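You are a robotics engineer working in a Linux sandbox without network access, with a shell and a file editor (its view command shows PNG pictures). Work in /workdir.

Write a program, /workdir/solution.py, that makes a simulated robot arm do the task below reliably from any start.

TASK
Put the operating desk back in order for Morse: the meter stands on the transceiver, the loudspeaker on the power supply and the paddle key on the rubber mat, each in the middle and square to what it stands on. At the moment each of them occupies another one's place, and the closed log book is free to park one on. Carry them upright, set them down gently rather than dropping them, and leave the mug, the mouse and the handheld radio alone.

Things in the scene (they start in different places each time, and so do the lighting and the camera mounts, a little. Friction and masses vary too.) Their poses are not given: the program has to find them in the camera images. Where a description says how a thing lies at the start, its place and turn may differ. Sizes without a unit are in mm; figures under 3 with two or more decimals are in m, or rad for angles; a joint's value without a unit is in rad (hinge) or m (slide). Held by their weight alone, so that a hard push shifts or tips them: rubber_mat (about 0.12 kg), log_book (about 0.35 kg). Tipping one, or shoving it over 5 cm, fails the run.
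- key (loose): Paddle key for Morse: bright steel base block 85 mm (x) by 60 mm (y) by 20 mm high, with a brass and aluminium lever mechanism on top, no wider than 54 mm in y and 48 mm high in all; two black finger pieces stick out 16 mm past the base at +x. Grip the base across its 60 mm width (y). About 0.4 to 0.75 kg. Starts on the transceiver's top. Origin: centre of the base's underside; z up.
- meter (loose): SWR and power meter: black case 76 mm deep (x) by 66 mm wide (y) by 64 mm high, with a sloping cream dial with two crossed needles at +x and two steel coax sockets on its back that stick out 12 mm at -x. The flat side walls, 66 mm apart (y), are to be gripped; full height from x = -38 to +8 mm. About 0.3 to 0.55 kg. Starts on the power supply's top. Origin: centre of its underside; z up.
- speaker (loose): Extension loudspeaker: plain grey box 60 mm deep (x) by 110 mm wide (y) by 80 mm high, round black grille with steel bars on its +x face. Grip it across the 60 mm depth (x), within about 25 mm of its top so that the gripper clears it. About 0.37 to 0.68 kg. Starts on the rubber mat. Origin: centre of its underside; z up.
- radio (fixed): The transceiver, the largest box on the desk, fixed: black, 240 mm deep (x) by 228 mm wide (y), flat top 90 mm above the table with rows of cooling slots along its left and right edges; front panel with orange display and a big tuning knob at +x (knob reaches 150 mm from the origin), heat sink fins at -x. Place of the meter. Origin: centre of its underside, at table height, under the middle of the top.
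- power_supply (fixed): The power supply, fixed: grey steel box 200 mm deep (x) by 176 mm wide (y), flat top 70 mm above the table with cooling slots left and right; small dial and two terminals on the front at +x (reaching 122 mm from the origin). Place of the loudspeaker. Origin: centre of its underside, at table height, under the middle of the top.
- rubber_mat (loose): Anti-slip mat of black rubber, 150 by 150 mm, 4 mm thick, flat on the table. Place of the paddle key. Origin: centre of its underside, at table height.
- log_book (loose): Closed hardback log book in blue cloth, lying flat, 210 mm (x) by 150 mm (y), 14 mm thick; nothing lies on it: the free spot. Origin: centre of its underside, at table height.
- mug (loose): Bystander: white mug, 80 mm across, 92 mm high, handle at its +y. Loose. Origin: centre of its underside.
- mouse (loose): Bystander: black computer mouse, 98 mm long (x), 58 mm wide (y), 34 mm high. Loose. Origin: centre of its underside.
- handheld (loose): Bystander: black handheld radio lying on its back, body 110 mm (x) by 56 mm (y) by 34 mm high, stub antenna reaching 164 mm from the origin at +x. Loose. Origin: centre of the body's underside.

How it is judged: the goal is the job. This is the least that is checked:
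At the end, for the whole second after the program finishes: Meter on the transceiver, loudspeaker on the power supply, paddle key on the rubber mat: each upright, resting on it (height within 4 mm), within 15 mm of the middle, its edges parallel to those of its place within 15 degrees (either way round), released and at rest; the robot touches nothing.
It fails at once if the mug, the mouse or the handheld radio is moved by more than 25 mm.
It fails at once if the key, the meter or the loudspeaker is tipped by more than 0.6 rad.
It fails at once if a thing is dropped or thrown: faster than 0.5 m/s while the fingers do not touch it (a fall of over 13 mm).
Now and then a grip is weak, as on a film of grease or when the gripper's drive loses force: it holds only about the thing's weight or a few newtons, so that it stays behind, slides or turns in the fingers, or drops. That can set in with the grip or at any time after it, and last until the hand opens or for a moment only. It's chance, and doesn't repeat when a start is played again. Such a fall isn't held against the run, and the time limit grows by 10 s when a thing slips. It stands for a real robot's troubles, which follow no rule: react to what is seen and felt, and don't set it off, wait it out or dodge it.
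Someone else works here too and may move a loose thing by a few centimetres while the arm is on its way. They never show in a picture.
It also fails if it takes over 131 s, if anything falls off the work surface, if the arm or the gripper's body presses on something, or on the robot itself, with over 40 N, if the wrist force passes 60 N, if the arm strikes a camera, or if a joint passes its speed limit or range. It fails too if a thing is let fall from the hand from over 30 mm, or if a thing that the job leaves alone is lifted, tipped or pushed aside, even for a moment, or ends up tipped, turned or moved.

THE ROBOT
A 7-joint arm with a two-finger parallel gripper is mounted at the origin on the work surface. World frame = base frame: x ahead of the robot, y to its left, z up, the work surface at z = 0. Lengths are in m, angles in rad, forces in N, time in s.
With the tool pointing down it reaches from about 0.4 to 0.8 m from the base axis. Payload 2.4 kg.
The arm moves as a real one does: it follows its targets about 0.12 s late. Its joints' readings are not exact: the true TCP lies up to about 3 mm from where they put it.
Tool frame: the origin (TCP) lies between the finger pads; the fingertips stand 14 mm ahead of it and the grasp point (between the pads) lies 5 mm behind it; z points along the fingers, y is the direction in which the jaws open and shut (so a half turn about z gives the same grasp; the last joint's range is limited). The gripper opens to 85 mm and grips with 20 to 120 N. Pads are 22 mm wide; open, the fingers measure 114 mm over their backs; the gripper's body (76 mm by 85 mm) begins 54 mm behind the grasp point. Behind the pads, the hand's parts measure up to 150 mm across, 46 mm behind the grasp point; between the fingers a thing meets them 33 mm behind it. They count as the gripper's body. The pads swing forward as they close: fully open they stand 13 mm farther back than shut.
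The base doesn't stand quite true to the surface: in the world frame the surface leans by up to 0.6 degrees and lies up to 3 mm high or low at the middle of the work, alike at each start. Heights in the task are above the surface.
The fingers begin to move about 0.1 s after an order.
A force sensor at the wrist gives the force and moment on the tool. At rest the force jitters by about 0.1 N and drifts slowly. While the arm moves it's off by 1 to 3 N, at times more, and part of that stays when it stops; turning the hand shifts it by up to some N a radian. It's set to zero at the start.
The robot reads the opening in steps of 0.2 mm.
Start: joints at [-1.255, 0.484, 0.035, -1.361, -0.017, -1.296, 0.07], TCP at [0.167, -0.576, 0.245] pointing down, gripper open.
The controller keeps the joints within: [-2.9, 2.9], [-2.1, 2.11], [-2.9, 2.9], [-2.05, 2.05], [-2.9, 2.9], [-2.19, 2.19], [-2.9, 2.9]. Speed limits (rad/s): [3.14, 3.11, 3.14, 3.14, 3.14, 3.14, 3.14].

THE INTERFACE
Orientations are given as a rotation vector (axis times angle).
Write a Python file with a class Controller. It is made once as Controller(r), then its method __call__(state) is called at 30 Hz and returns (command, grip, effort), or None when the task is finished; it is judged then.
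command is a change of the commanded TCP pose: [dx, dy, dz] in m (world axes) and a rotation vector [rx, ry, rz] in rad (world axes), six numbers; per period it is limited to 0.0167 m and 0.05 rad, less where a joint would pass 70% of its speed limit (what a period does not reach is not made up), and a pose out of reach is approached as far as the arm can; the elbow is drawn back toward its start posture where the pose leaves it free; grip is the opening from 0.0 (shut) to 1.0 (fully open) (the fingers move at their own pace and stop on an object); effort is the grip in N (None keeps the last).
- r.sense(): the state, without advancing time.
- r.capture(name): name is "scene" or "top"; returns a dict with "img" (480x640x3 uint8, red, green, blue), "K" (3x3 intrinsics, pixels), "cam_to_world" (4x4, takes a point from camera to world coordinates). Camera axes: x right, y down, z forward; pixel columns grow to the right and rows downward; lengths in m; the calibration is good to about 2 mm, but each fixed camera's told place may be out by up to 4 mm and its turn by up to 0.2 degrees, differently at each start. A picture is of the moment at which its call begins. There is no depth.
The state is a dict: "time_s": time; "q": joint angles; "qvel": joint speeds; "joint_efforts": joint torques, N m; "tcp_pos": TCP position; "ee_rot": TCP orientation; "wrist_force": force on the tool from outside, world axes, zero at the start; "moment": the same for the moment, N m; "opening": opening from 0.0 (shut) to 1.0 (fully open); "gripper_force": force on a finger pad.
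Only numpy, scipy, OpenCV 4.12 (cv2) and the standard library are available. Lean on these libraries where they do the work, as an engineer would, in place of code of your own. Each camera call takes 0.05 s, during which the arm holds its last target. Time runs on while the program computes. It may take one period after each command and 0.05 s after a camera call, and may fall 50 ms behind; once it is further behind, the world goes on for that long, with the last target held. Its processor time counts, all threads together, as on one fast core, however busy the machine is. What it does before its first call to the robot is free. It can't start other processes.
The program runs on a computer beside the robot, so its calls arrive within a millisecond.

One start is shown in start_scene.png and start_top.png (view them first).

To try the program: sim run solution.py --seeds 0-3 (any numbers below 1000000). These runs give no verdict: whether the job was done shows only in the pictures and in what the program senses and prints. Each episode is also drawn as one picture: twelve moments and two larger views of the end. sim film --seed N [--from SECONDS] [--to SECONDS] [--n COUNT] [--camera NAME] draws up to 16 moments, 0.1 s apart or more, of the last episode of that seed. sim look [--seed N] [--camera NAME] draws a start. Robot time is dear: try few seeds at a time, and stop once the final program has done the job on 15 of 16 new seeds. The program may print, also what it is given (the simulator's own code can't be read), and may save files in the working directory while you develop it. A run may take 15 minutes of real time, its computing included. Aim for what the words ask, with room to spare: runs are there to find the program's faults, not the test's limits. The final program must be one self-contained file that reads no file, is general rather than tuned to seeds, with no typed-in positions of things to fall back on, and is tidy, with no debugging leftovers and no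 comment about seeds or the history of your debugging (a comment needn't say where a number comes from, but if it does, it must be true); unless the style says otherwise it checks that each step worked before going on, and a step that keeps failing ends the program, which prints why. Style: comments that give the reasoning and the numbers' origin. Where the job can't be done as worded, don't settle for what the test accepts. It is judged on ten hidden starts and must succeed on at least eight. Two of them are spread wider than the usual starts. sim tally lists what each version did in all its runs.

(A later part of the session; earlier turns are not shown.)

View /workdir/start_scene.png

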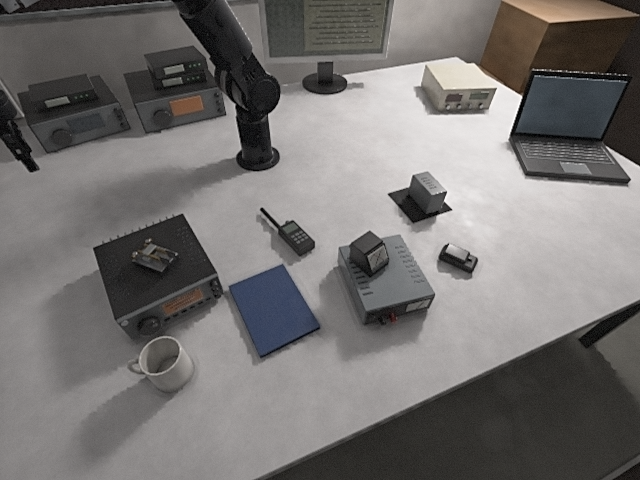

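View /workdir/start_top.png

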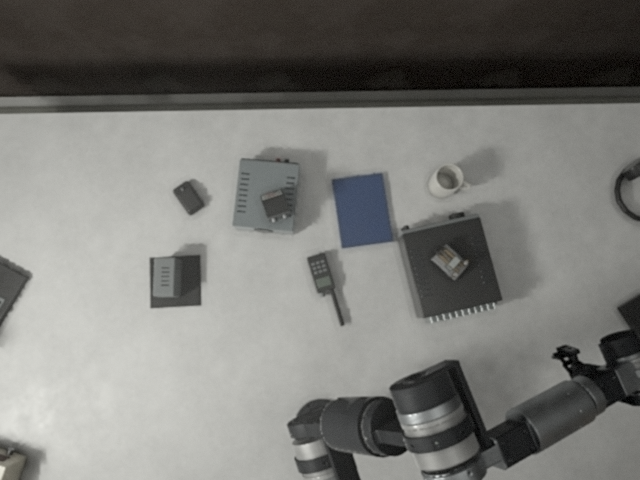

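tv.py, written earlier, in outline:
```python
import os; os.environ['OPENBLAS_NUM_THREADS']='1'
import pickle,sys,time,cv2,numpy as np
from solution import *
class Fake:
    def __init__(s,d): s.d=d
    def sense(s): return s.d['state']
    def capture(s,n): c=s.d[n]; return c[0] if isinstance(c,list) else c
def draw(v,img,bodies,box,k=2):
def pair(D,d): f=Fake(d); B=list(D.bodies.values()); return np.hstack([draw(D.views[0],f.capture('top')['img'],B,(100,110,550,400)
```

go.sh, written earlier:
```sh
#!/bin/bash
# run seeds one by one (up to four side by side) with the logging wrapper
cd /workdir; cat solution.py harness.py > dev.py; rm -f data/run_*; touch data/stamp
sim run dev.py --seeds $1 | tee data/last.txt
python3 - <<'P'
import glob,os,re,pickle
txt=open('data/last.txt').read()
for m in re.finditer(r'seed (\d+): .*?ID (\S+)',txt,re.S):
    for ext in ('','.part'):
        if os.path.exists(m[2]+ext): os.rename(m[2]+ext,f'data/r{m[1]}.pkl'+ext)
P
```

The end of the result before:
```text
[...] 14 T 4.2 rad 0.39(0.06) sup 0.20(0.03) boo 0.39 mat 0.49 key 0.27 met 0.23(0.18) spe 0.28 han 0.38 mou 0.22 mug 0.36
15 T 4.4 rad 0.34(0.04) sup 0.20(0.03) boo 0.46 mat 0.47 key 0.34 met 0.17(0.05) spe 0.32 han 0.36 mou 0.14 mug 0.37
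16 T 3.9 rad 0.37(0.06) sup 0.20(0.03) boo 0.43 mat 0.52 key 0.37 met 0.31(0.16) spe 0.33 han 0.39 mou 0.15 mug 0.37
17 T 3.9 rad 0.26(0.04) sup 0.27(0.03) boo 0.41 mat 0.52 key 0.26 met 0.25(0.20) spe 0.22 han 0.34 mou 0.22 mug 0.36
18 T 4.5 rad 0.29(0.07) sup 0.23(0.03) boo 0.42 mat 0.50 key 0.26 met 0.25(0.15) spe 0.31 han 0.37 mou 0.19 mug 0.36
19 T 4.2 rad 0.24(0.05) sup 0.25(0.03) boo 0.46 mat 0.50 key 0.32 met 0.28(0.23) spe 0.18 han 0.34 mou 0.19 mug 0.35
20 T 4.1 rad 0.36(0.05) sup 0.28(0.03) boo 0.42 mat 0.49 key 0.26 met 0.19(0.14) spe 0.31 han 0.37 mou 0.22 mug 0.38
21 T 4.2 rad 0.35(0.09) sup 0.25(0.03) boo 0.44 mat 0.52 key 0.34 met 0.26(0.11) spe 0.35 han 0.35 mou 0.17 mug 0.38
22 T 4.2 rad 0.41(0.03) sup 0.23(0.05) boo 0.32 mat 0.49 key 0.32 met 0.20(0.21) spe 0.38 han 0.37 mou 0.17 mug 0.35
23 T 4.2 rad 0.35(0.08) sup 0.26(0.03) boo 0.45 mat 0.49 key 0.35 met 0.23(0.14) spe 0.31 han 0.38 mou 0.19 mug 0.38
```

```bash
cd /workdir; time ./go.sh 0-1; cat > ev.py <<'E'
import pickle,sys,os
def load(s):
    if os.path.exists(f'data/r{s}.pkl'): return pickle.load(open(f'data/r{s}.pkl','rb'))
    f=open(f'data/r{s}.pkl.part','rb'); L={'st':[]}
    while True:
        try: p=pickle.load(f); L['st']+=p['st']; L['ev']=p['ev']
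        except EOFError: return L
if __name__=='__main__':
    for e in load(sys.argv[1])['ev']:
        if len(sys.argv)>2 or not any(k in e for k in ('ok  handheld','ok  mouse','ok  mug')) or 'MOVED' in e: print(e)
E
python3 ev.py 0
```

```text
seed 0: ran (71.63 s, 4.68 s of it while the program computed)
  peaks (forces smoothed over 0.04 s; joint_speed as a share of its limit): {'wrist_N': 12.76, 'joint_speed': 0.52}
  printed:
    ID /workdir/data/run_0.32364.pkl
    Done: meter, loudspeaker and key are seen centred and square on their places.
    END key 4.4mm 0.9deg meter 1.8mm 0.3deg speaker 4.3mm -0.6deg | []
seed 1: stopped at 131.01 s: out of time (131.01 s, 6.72 s of it while the program computed)
  peaks (forces smoothed over 0.04 s; joint_speed as a share of its limit): {'wrist_N': 18.16, 'joint_speed': 0.33}
  printed:
    ID /workdir/data/run_0.30861.pkl
    The speaker is not where it was; looking again.
    The speaker is not where it was; looking again.
    The speaker is not where it was; looking again.
seed 0 drawn, picture: /workdir/pics/film_29_0.png
seed 1 drawn, picture: /workdir/pics/film_29_1.png
2 run
0.1 look 0 None
2.0     ok  radio q 0.32 sh 1.90 [ 0.455 -0.343] -0.27 lv 0.000 d [-0. -0.] 0.0 
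2.1     ok  supply q 0.26 sh 1.90 [0.658 0.14 ] 0.13 lv 0.000 d [ 0. -0.] -0.0 
2.1     ok  book q 0.41 sh 2.00 [ 0.559 -0.103] 0.18 lv 0.000 d [-0.1  0. ] 0.0 
2.1     ok  mat q 0.35 sh 2.00 [0.443 0.45 ] -0.28 lv 0.000 d [-0.  0.] -0.0 
2.3     ok  key q 0.35 sh 2.00 [ 0.524 -0.346] -2.12 lv 0.090 d [0. 0.] 0.0 
2.6     ok  meter q 0.29 sh 1.80 [0.669 0.133] 2.75 lv 0.070 d [0. 0.] 0.0 
2.7     ok  speaker q 0.21 sh 2.00 [0.457 0.46 ] -0.19 lv 0.004 d [0. 0.] 0.0 
8.7 look 1 None
8.8     ok  meter q 0.26 sh 0.95 [0.67  0.135] 2.75 lv 0.070 d [ 0.6 -0.4] 0.6 
8.8     ok  book q 0.41 sh 2.00 [ 0.559 -0.102] 0.18 lv 0.000 d [ 0.1 -0. ] 0.0 
8.8     ok  mat q 0.50 sh 1.08 [0.442 0.452] -0.28 lv 0.000 d [-0.1 -0.6] 0.1 
8.8     ok  key q 0.36 sh 2.00 [ 0.524 -0.344] -2.11 lv 0.090 d [-0.1 -0. ] -0.1 
8.9     ok  speaker q 0.29 sh 1.61 [0.456 0.46 ] -0.21 lv 0.004 d [-1.1 -2.7] -0.9 
11.0 feel_down False to 104.7 at 107.7 dF 0.1
11.7 close 65.0 mm 70 N F [-1.955  0.308  1.378]
15.2 look 2 meter
15.3     ok  book q 0.40 sh 0.80 [ 0.559 -0.103] 0.18 lv 0.000 d [ 0.3 -0.6] 0.3 
17.8 feel_down False to 54.6 at 56.4 dF 0.2
18.7 feel_down True to 39.6 at 49.6 dF 9.1
19.2 feel_down True to 45.7 at 49.6 dF 4.8
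19.7 open 
19.7 transfer ('meter', 'book') -> None ======
25.1 look 3 None
25.2     ok  speaker q 0.20 sh 1.27 [0.455 0.464] -0.14 lv 0.004 d [-0.5  4.1] 3.6 
25.2     ok  book q 0.41 sh 1.85 [ 0.559 -0.102] 0.18 lv 0.000 d [-0.4  0.8] -0.4 
25.2     ok  mat q 0.51 sh 1.16 [0.443 0.453] -0.28 lv 0.000 d [0.2 0.9] -0.1 
25.2     ok  key q 0.35 sh 2.00 [ 0.524 -0.344] -2.11 lv 0.090 d [ 0.1 -0. ] -0.1 
25.2     ok  meter q 0.17 sh 1.80 [ 0.558 -0.103] 3.28 lv 0.014 d [-1.5 -1.3] -2.5 
27.6 feel_down False to 53.0 at 55.6 dF -0.1
28.3 close 59.4 mm 63 N F [-6.298 -6.795  3.13 ]
32.8 feel_down False to 125.7 at 128.9 dF 0.1
33.5 feel_down True to 110.7 at 120.8 dF 7.6
33.7 feel_down True to 116.8 at 120.8 dF 2.7
34.3 open 
34.3 transfer ('speaker', 'supply') -> None ======
38.6 look 4 None
38.7     ok  key q 0.36 sh 0.83 [ 0.524 -0.344] -2.12 lv 0.090 d [0.3 0.1] -0.3 
38.7     ok  book q 0.38 sh 1.85 [ 0.559 -0.102] 0.18 lv 0.000 d [0.1 0. ] -0.0 
38.8     ok  mat q 0.53 sh 2.00 [0.442 0.453] -0.28 lv 0.000 d [-0.2 -0.2] -0.2 
38.8     ok  meter q 0.19 sh 1.80 [ 0.558 -0.104] 3.29 lv 0.014 d [-0.  -0.5] 0.6 
38.9     ok  speaker q 0.18 sh 2.00 [0.66  0.138] 0.13 lv 0.070 d [ 2.2 -3.8] 0.4 
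41.4 feel_down False to 108.7 at 111.2 dF -0.3
42.1 close 58.1 mm 69 N F [-4.913 -3.093  7.112]
47.8 look 5 key
47.9     ok  mat q 0.50 sh 1.16 [0.443 0.453] -0.28 lv 0.000 d [0.1 0. ] 0.2 
49.3 feel_down False to 24.0 at 26.3 dF 0.5
50.0 feel_down True to 9.0 at 19.3 dF 16.7
50.4 feel_down True to 15.4 at 19.4 dF 3.3
50.9 open 
50.9 transfer ('key', 'mat') -> None ======
54.9 look 6 None
55.0     ok  meter q 0.17 sh 0.88 [ 0.559 -0.105] 3.30 lv 0.014 d [ 1.4 -1.5] 0.5 
55.0     ok  book q 0.42 sh 0.87 [ 0.559 -0.103] 0.18 lv 0.000 d [ 0.2 -0.8] 0.3 
55.1     ok  mat q 0.52 sh 1.75 [0.442 0.453] -0.28 lv 0.000 d [-0.1 -0. ] -0.1 
55.1     ok  key q 0.33 sh 2.00 [0.447 0.452] -3.40 lv 0.004 d [ 4.3 -0.4] 1.1 
55.1     ok  speaker q 0.17 sh 2.00 [0.66  0.138] 0.12 lv 0.070 d [-0.1  0.1] -0.7 
57.9 feel_down False to 49.7 at 51.9 dF 0.1
58.5 close 65.0 mm 68 N F [-3.745 -0.647  8.654]
64.5 feel_down False to 131.6 at 133.9 dF 0.2
65.3 feel_down True to 116.6 at 127.2 dF 7.8
65.5 feel_down True to 123.2 at 127.2 dF 7.1
66.1 open 
66.1 transfer ('meter', 'radio') -> None ======
69.8 look 7 None
69.9     ok  mat q 0.52 sh 1.75 [0.442 0.453] -0.28 lv 0.000 d [-0.1  0.1] 0.0 
69.9     ok  book q 0.41 sh 2.00 [ 0.559 -0.102] 0.18 lv 0.000 d [-0.2  0.7] -0.3 
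70.1     ok  key q 0.33 sh 2.00 [0.447 0.452] 2.88 lv 0.004 d [0. 0.] -0.0 
70.2     ok  meter q 0.14 sh 1.80 [ 0.454 -0.342] 2.87 lv 0.090 d [-1.5 -1. ] 0.3 
70.3     ok  speaker q 0.18 sh 2.00 [0.66  0.138] 0.12 lv 0.070 d [-0.1 -0.1] -0.3 

real	1m37.779s
user	0m0.068s
sys	0m0.018s
```

View /workdir/pics/film_29_0.png

```bash
cd /workdir; python3 ev.py 1 | grep -v "ok  \(book\|mat\)"; cat > lk.py <<'E'
# overlays of logged looks: lk.py seed look look ...
import sys; from tv import *; from ev import load
def desk_at(L,k,which='after'):
    d=L['looks'][k]; D=Desk(Fake(d)); D.corrections=d['cor'] if k else L['looks'][1]['cor']; D.look(d['holding'])
    D.bodies={n:Body(n,*p) for n,p in d[which].items()}; return D,d
if __name__=='__main__':
    L=load(sys.argv[1]); cv2.imwrite('pics/t.png',np.vstack([pair(*desk_at(L,int(k))) for k in sys.argv[2:]]))
E
python3 lk.py 0 1 3 5 7
```

View /workdir/pics/t.png

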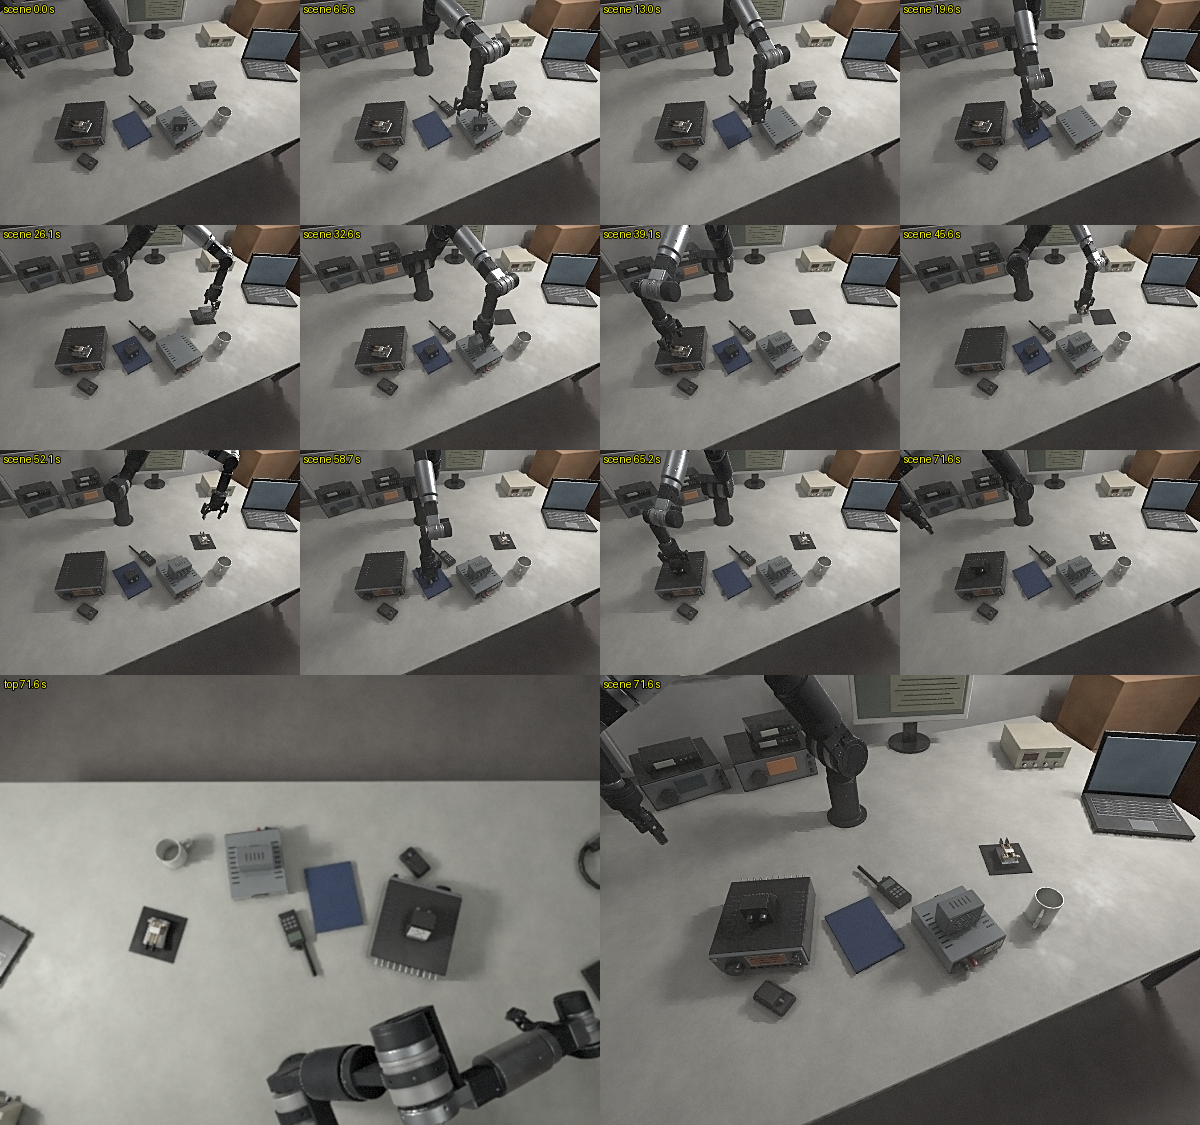

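```text
0.1 look 0 None
2.3     ok  radio q 0.31 sh 1.90 [0.651 0.171] 0.24 lv 0.000 d [ 0. -0.] 0.0 
2.3     ok  supply q 0.24 sh 1.90 [ 0.651 -0.167] -0.05 lv 0.000 d [ 0.1 -0. ] -0.1 
2.6     ok  key q 0.31 sh 2.00 [0.608 0.172] -1.76 lv 0.090 d [0. 0.] 0.0 
2.9     ok  meter q 0.30 sh 1.90 [ 0.618 -0.162] -0.82 lv 0.070 d [0. 0.] 0.0 
3.0     ok  speaker q 0.31 sh 2.00 [ 0.364 -0.332] 0.28 lv 0.004 d [0. 0.] 0.0 
9.5 look 1 None
9.6     ok  key q 0.24 sh 0.81 [0.609 0.172] -1.77 lv 0.090 d [0.8 0.6] -0.6 
9.7     ok  meter q 0.29 sh 1.90 [ 0.618 -0.163] -0.78 lv 0.070 d [0.1 0.5] 1.1 
9.7     ok  speaker q 0.30 sh 2.00 [ 0.366 -0.333] 0.29 lv 0.004 d [0.2 0.1] 0.3 
12.2 feel_down False to 106.5 at 109.1 dF 0.2
13.0 close 58.0 mm 69 N F [-0.717  3.972  3.067]
15.6 look 2 key
18.5 feel_down False to 34.7 at 36.0 dF 0.2
19.8 feel_down True to 19.7 at 29.9 dF 8.8
20.0 feel_down True to 26.0 at 29.9 dF 2.3
20.6 open 
20.6 transfer ('key', 'book') -> None ======
25.4 look 3 None
25.5     ok  meter q 0.34 sh 0.73 [ 0.618 -0.162] -0.79 lv 0.070 d [-0.4  0.5] -0.2 
25.6     ok  key q 0.21 sh 2.00 [0.358 0.271] -2.93 lv 0.014 d [ 1.8 -1.5] 0.9 
25.6     ok  speaker q 0.29 sh 2.00 [ 0.366 -0.333] 0.29 lv 0.004 d [-0.   0.1] 0.3 
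28.0 feel_down False to 106.0 at 108.7 dF 0.1
28.6 close 65.0 mm 70 N F [ 1.379  1.099 -0.728]
34.5 feel_down False to 129.5 at 132.1 dF 0.1
35.2 feel_down True to 114.5 at 124.6 dF 8.1
35.4 feel_down True to 120.6 at 124.7 dF 1.7
35.9 open 
35.9 transfer ('meter', 'radio') -> None ======
41.1 look 4 None
41.2     ok  speaker q 0.31 sh 0.79 [ 0.359 -0.335] 0.28 lv 0.004 d [-6.4 -1.6] -0.9 
41.3     ok  key q 0.22 sh 2.00 [0.358 0.271] -2.93 lv 0.014 d [ 0. -0.] -0.1 
41.3     ok  meter q 0.24 sh 1.90 [0.651 0.17 ] 0.29 lv 0.090 d [-0.7  0.1] 2.4 
44.8 feel_down False to 56.4 at 58.1 dF 0.0
45.5 close 59.2 mm 64 N F [6.299 1.646 7.093]
51.1 feel_down False to 127.1 at 130.3 dF 0.1
51.7 feel_down True to 112.1 at 122.9 dF 8.1
51.9 feel_down True to 118.9 at 122.9 dF 4.4
52.5 open 
52.5 transfer ('speaker', 'supply') -> None ======
57.9 look 5 None
58.0     ok  key q 0.19 sh 1.01 [0.359 0.27 ] -2.95 lv 0.014 d [ 0.7 -0.7] -0.9 
58.0     ok  meter q 0.23 sh 1.90 [0.651 0.17 ] 0.28 lv 0.090 d [ 0.1 -0.1] -0.2 
58.1     ok  speaker q 0.14 sh 2.00 [ 0.643 -0.168] -0.05 lv 0.070 d [-8.2 -0.1] 0.1 MOVED
62.2 feel_down False to 29.7 at 31.1 dF 0.1
63.0 close 58.1 mm 62 N F [-0.359  3.412  7.312]
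67.5 look 6 key
69.8 feel_down False to 27.4 at 28.9 dF 0.1
70.8 feel_down True to 12.4 at 22.9 dF 8.9
71.0 feel_down True to 18.9 at 22.9 dF 4.9
71.6 open 
71.6 transfer ('key', 'mat') -> None ======
76.2 look 7 None
76.3     ok  speaker q 0.11 sh 0.72 [ 0.644 -0.168] -0.05 lv 0.070 d [0.2 0.1] 0.0 
76.3     ok  key q 0.27 sh 2.00 [ 0.359 -0.328] -3.12 lv 0.004 d [-3.1  0.1] -0.2 
76.3     ok  meter q 0.22 sh 1.90 [0.651 0.17 ] 0.28 lv 0.090 d [ 0.1 -0. ] -0.3 
78.6 feel_down False to 122.1 at 124.7 dF -0.2
79.3 close 59.1 mm 66 N F [7.259 3.3   9.619]
82.1 feel_down False to 127.1 at 130.3 dF 0.3
82.6 feel_down True to 112.1 at 124.4 dF 8.1
83.1 feel_down True to 120.4 at 124.4 dF 4.1
83.7 open 
83.7 transfer ('speaker', 'supply') -> None ======
88.2 look 8 None
88.5     ok  key q 0.29 sh 2.00 [ 0.359 -0.328] -3.13 lv 0.004 d [ 0.1 -0.2] -0.2 
88.6     ok  meter q 0.24 sh 1.90 [0.651 0.17 ] 0.28 lv 0.090 d [-0.2  0.2] 0.4 
88.7     ok  speaker q 0.12 sh 2.00 [ 0.643 -0.167] -0.05 lv 0.070 d [-8.4  0.7] 0.1 MOVED
92.7 look 9 None
92.8     ok  speaker q 0.11 sh 0.72 [ 0.643 -0.167] -0.05 lv 0.070 d [-0.1  0.3] 0.0 
92.9     ok  key q 0.28 sh 2.00 [ 0.359 -0.328] -3.12 lv 0.004 d [-0.   0.1] 0.3 
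92.9     ok  meter q 0.24 sh 1.90 [0.651 0.17 ] 0.29 lv 0.090 d [-0.1 -0. ] 0.1 
95.2 feel_down False to 122.1 at 124.8 dF -0.2
95.9 close 59.1 mm 65 N F [8.557 2.837 9.686]
98.7 feel_down False to 127.1 at 130.3 dF 0.2
99.1 feel_down True to 112.1 at 124.5 dF 8.4
99.7 feel_down True to 120.5 at 124.4 dF 3.9
100.3 open 
100.3 transfer ('speaker', 'supply') -> None ======
104.8 look 10 None
105.1     ok  key q 0.30 sh 2.00 [ 0.36  -0.328] -3.12 lv 0.004 d [0.2 0. ] 0.0 
105.2     ok  meter q 0.23 sh 1.90 [0.651 0.17 ] 0.28 lv 0.090 d [ 0.1 -0.1] -0.5 
105.2     ok  speaker q 0.11 sh 2.00 [ 0.643 -0.168] -0.05 lv 0.070 d [-8.3  0.1] 0.2 MOVED
109.2 look 11 None
109.3     REJ speaker q 0.08 sh 0.72 [ 0.643 -0.168] -0.05 lv 0.070 d [-0.1 -0.2] -0.2 
109.3 transfer ('speaker', 'supply') -> is not where it was ======
113.3 look 12 None
113.6     ok  key q 0.30 sh 2.00 [ 0.359 -0.328] -3.13 lv 0.004 d [-0.1 -0.1] -0.2 
113.7     ok  meter q 0.24 sh 1.90 [0.651 0.17 ] 0.28 lv 0.090 d [ 0. -0.] 0.4 
113.8     ok  speaker q 0.12 sh 2.00 [ 0.643 -0.168] -0.05 lv 0.070 d [0.  0.1] -0.1 
117.8 look 13 None
117.9     REJ speaker q 0.08 sh 0.74 [ 0.651 -0.168] -0.05 lv 0.070 d [ 7.5 -0.5] 0.1 
117.9 transfer ('speaker', 'supply') -> is not where it was ======
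121.9 look 14 None
122.2     ok  key q 0.30 sh 2.00 [ 0.359 -0.328] -3.12 lv 0.004 d [-0.   0.1] 0.1 
122.3     ok  meter q 0.23 sh 1.90 [0.651 0.17 ] 0.28 lv 0.090 d [-0.  0.] -0.2 
122.4     ok  speaker q 0.12 sh 2.00 [ 0.643 -0.168] -0.04 lv 0.070 d [ 0.3 -0.5] 0.2 
126.4 look 15 None
126.5     REJ speaker q 0.07 sh 0.70 [ 0.643 -0.168] -0.05 lv 0.070 d [-0.3  0.4] -0.5 
126.5 transfer ('speaker', 'supply') -> is not where it was ======
```

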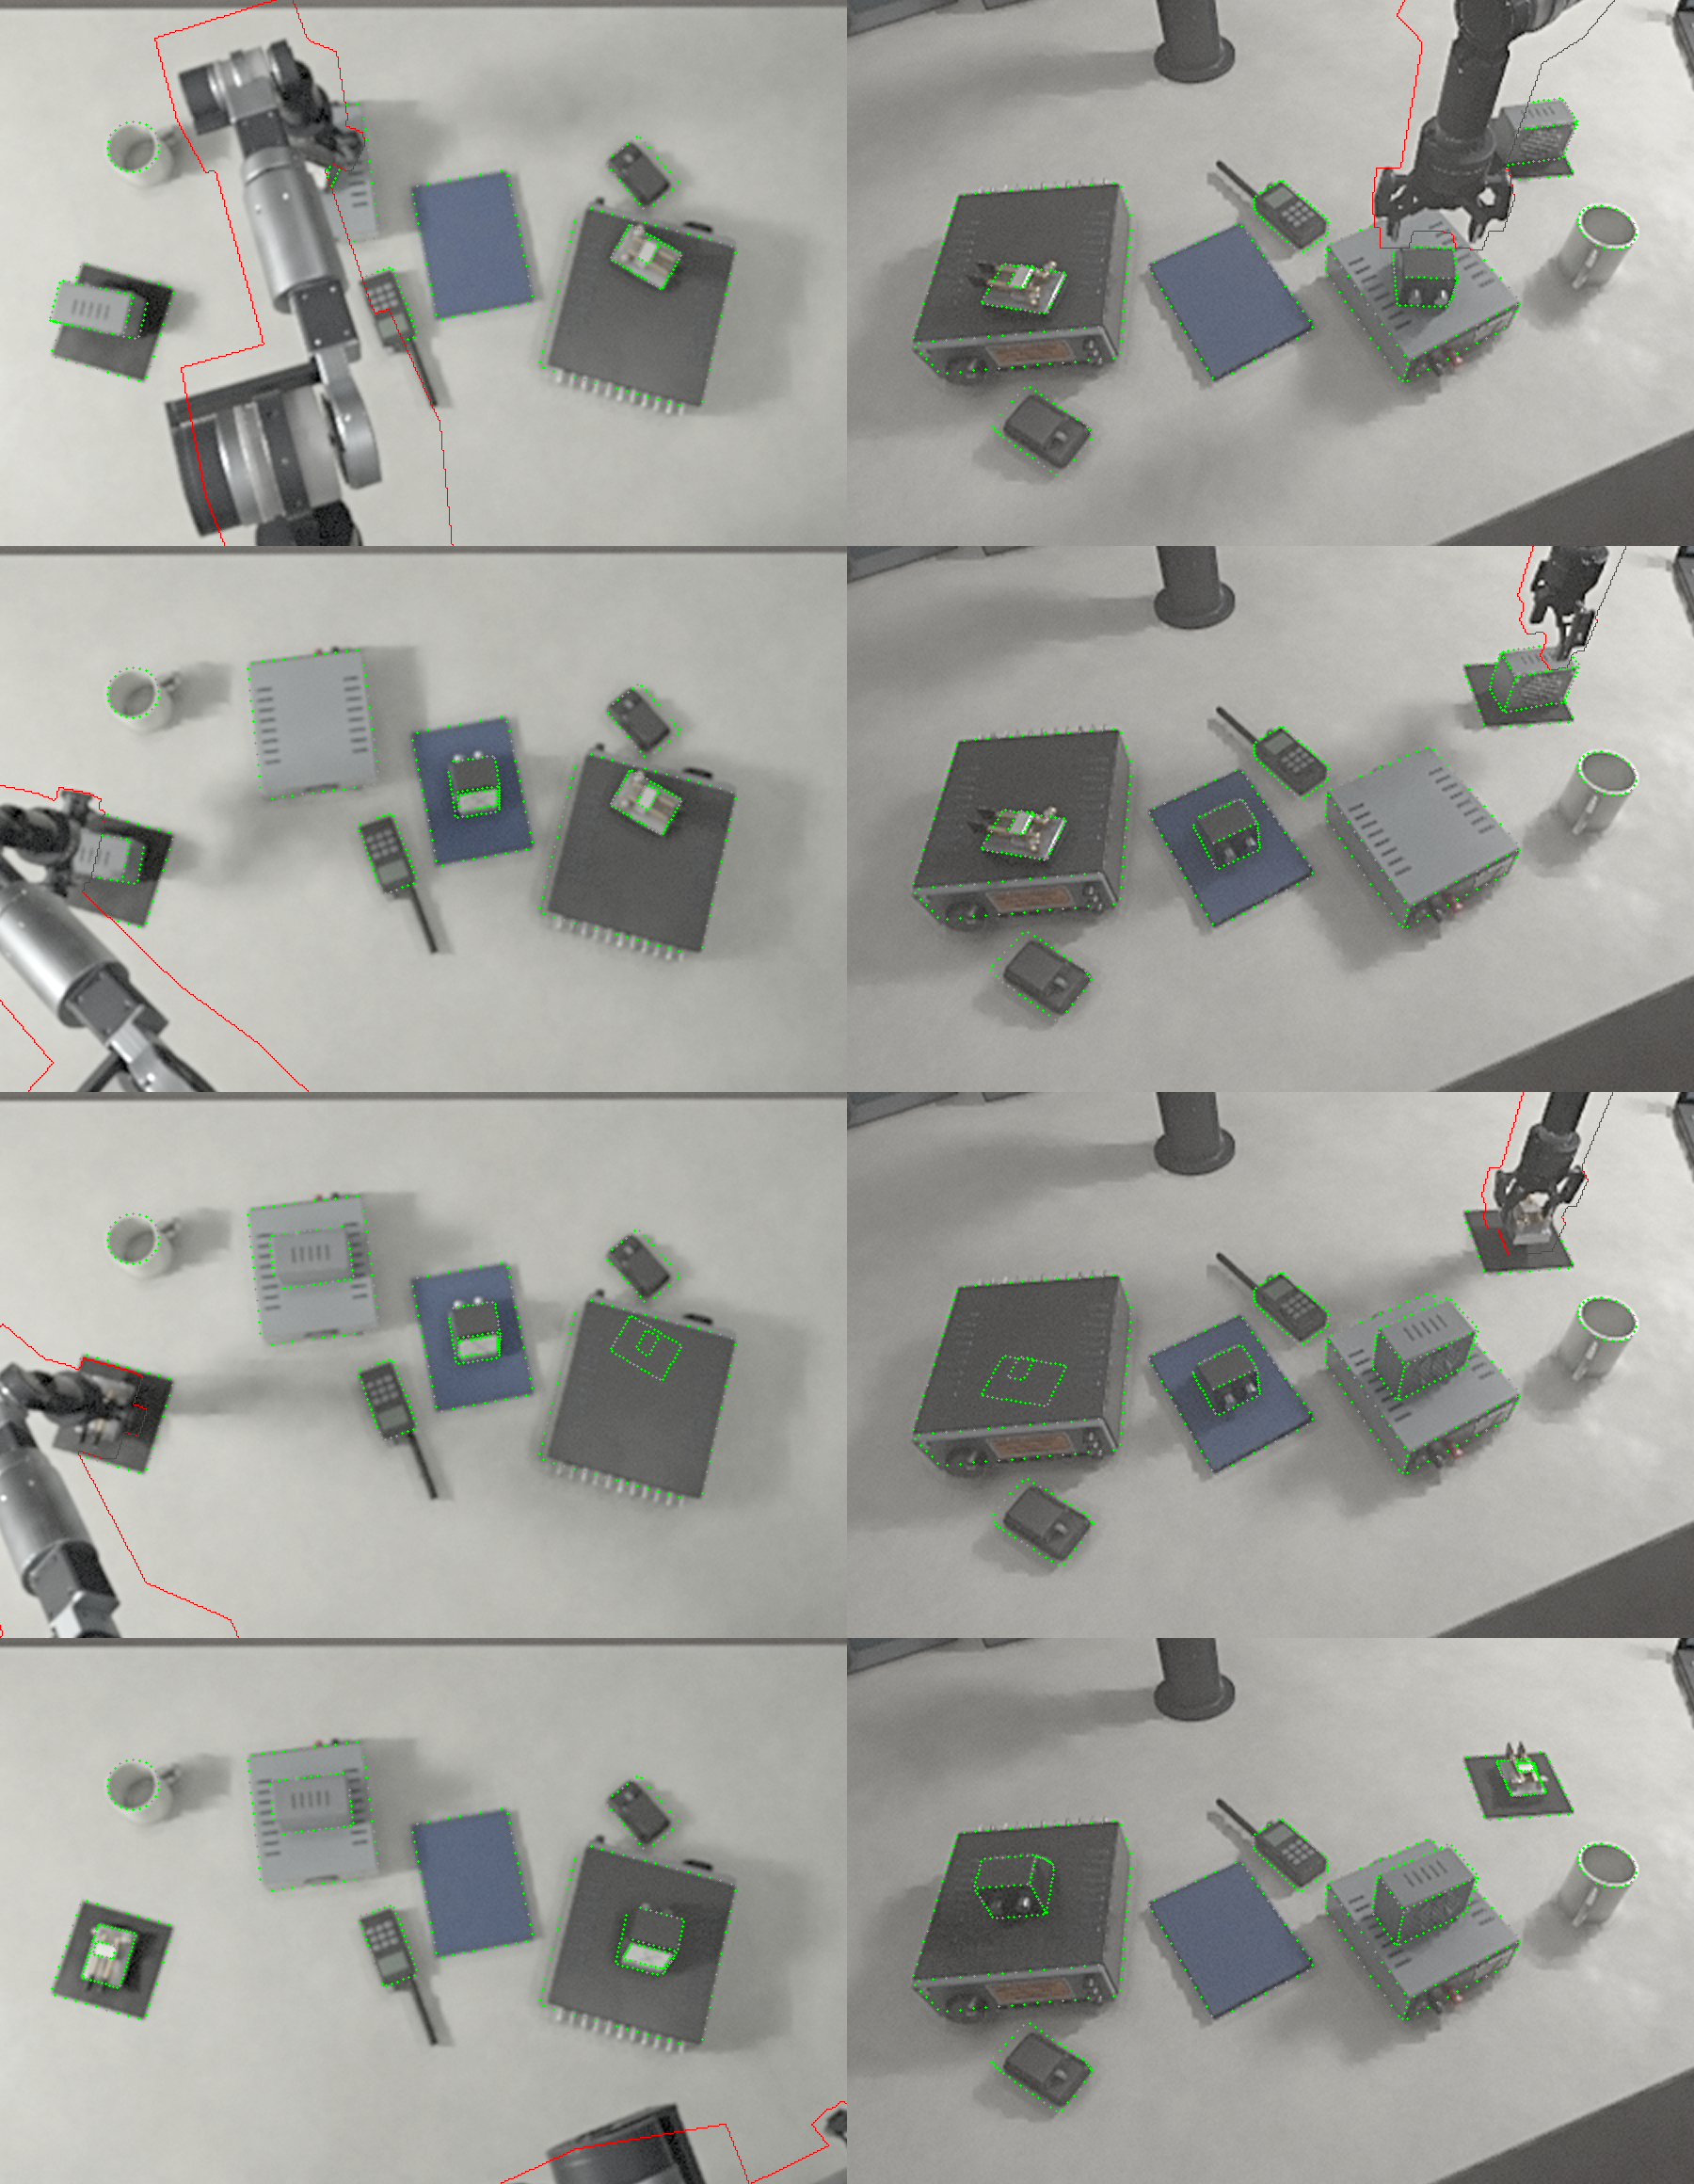

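```bash
cd /workdir; cat > zz.py <<'E'
# zoomed overlays: zz.py seed:look:name ...
import sys; from lk import *
def crop(D,d,n,c,ov=True,k=7,h=32):
    v=D.views[c]; b=D[n]; u,w=np.rint(v.project(b.origin+[0,0,b.shape.height/2])).astype(int); img=Fake(d).capture(('top','scene')[c])['img']
    return draw(v,img,[b] if ov else [],(u-h,w-h,u+h,w+h),k)
rows=[]
for a in sys.argv[1:]:
    s,k,n=a.split(':'); D,d=desk_at(load(s),int(k)); rows.append(np.hstack([crop(D,d,n,c,o) for c in (0,1) for o in (False,True)]))
cv2.imwrite('pics/t.png',np.vstack(rows))
E
sed -i "s/elif s.n%30==0: .*/elif s.n%300==0 or 130.5<st['time_s']<130.54: pickle.dump(_LOG,open(s.fn,'wb'))/" harness.py; python3 - <<'E'
import pickle
from ev import load
L=load(1); print(L.keys())
E
python3 zz.py 0:0:speaker 0:3:speaker 0:7:speaker 0:7:meter
```

View /workdir/pics/t.png

View /workdir/pics/film_29_1.png

```text
dict_keys(['st', 'ev'])
```

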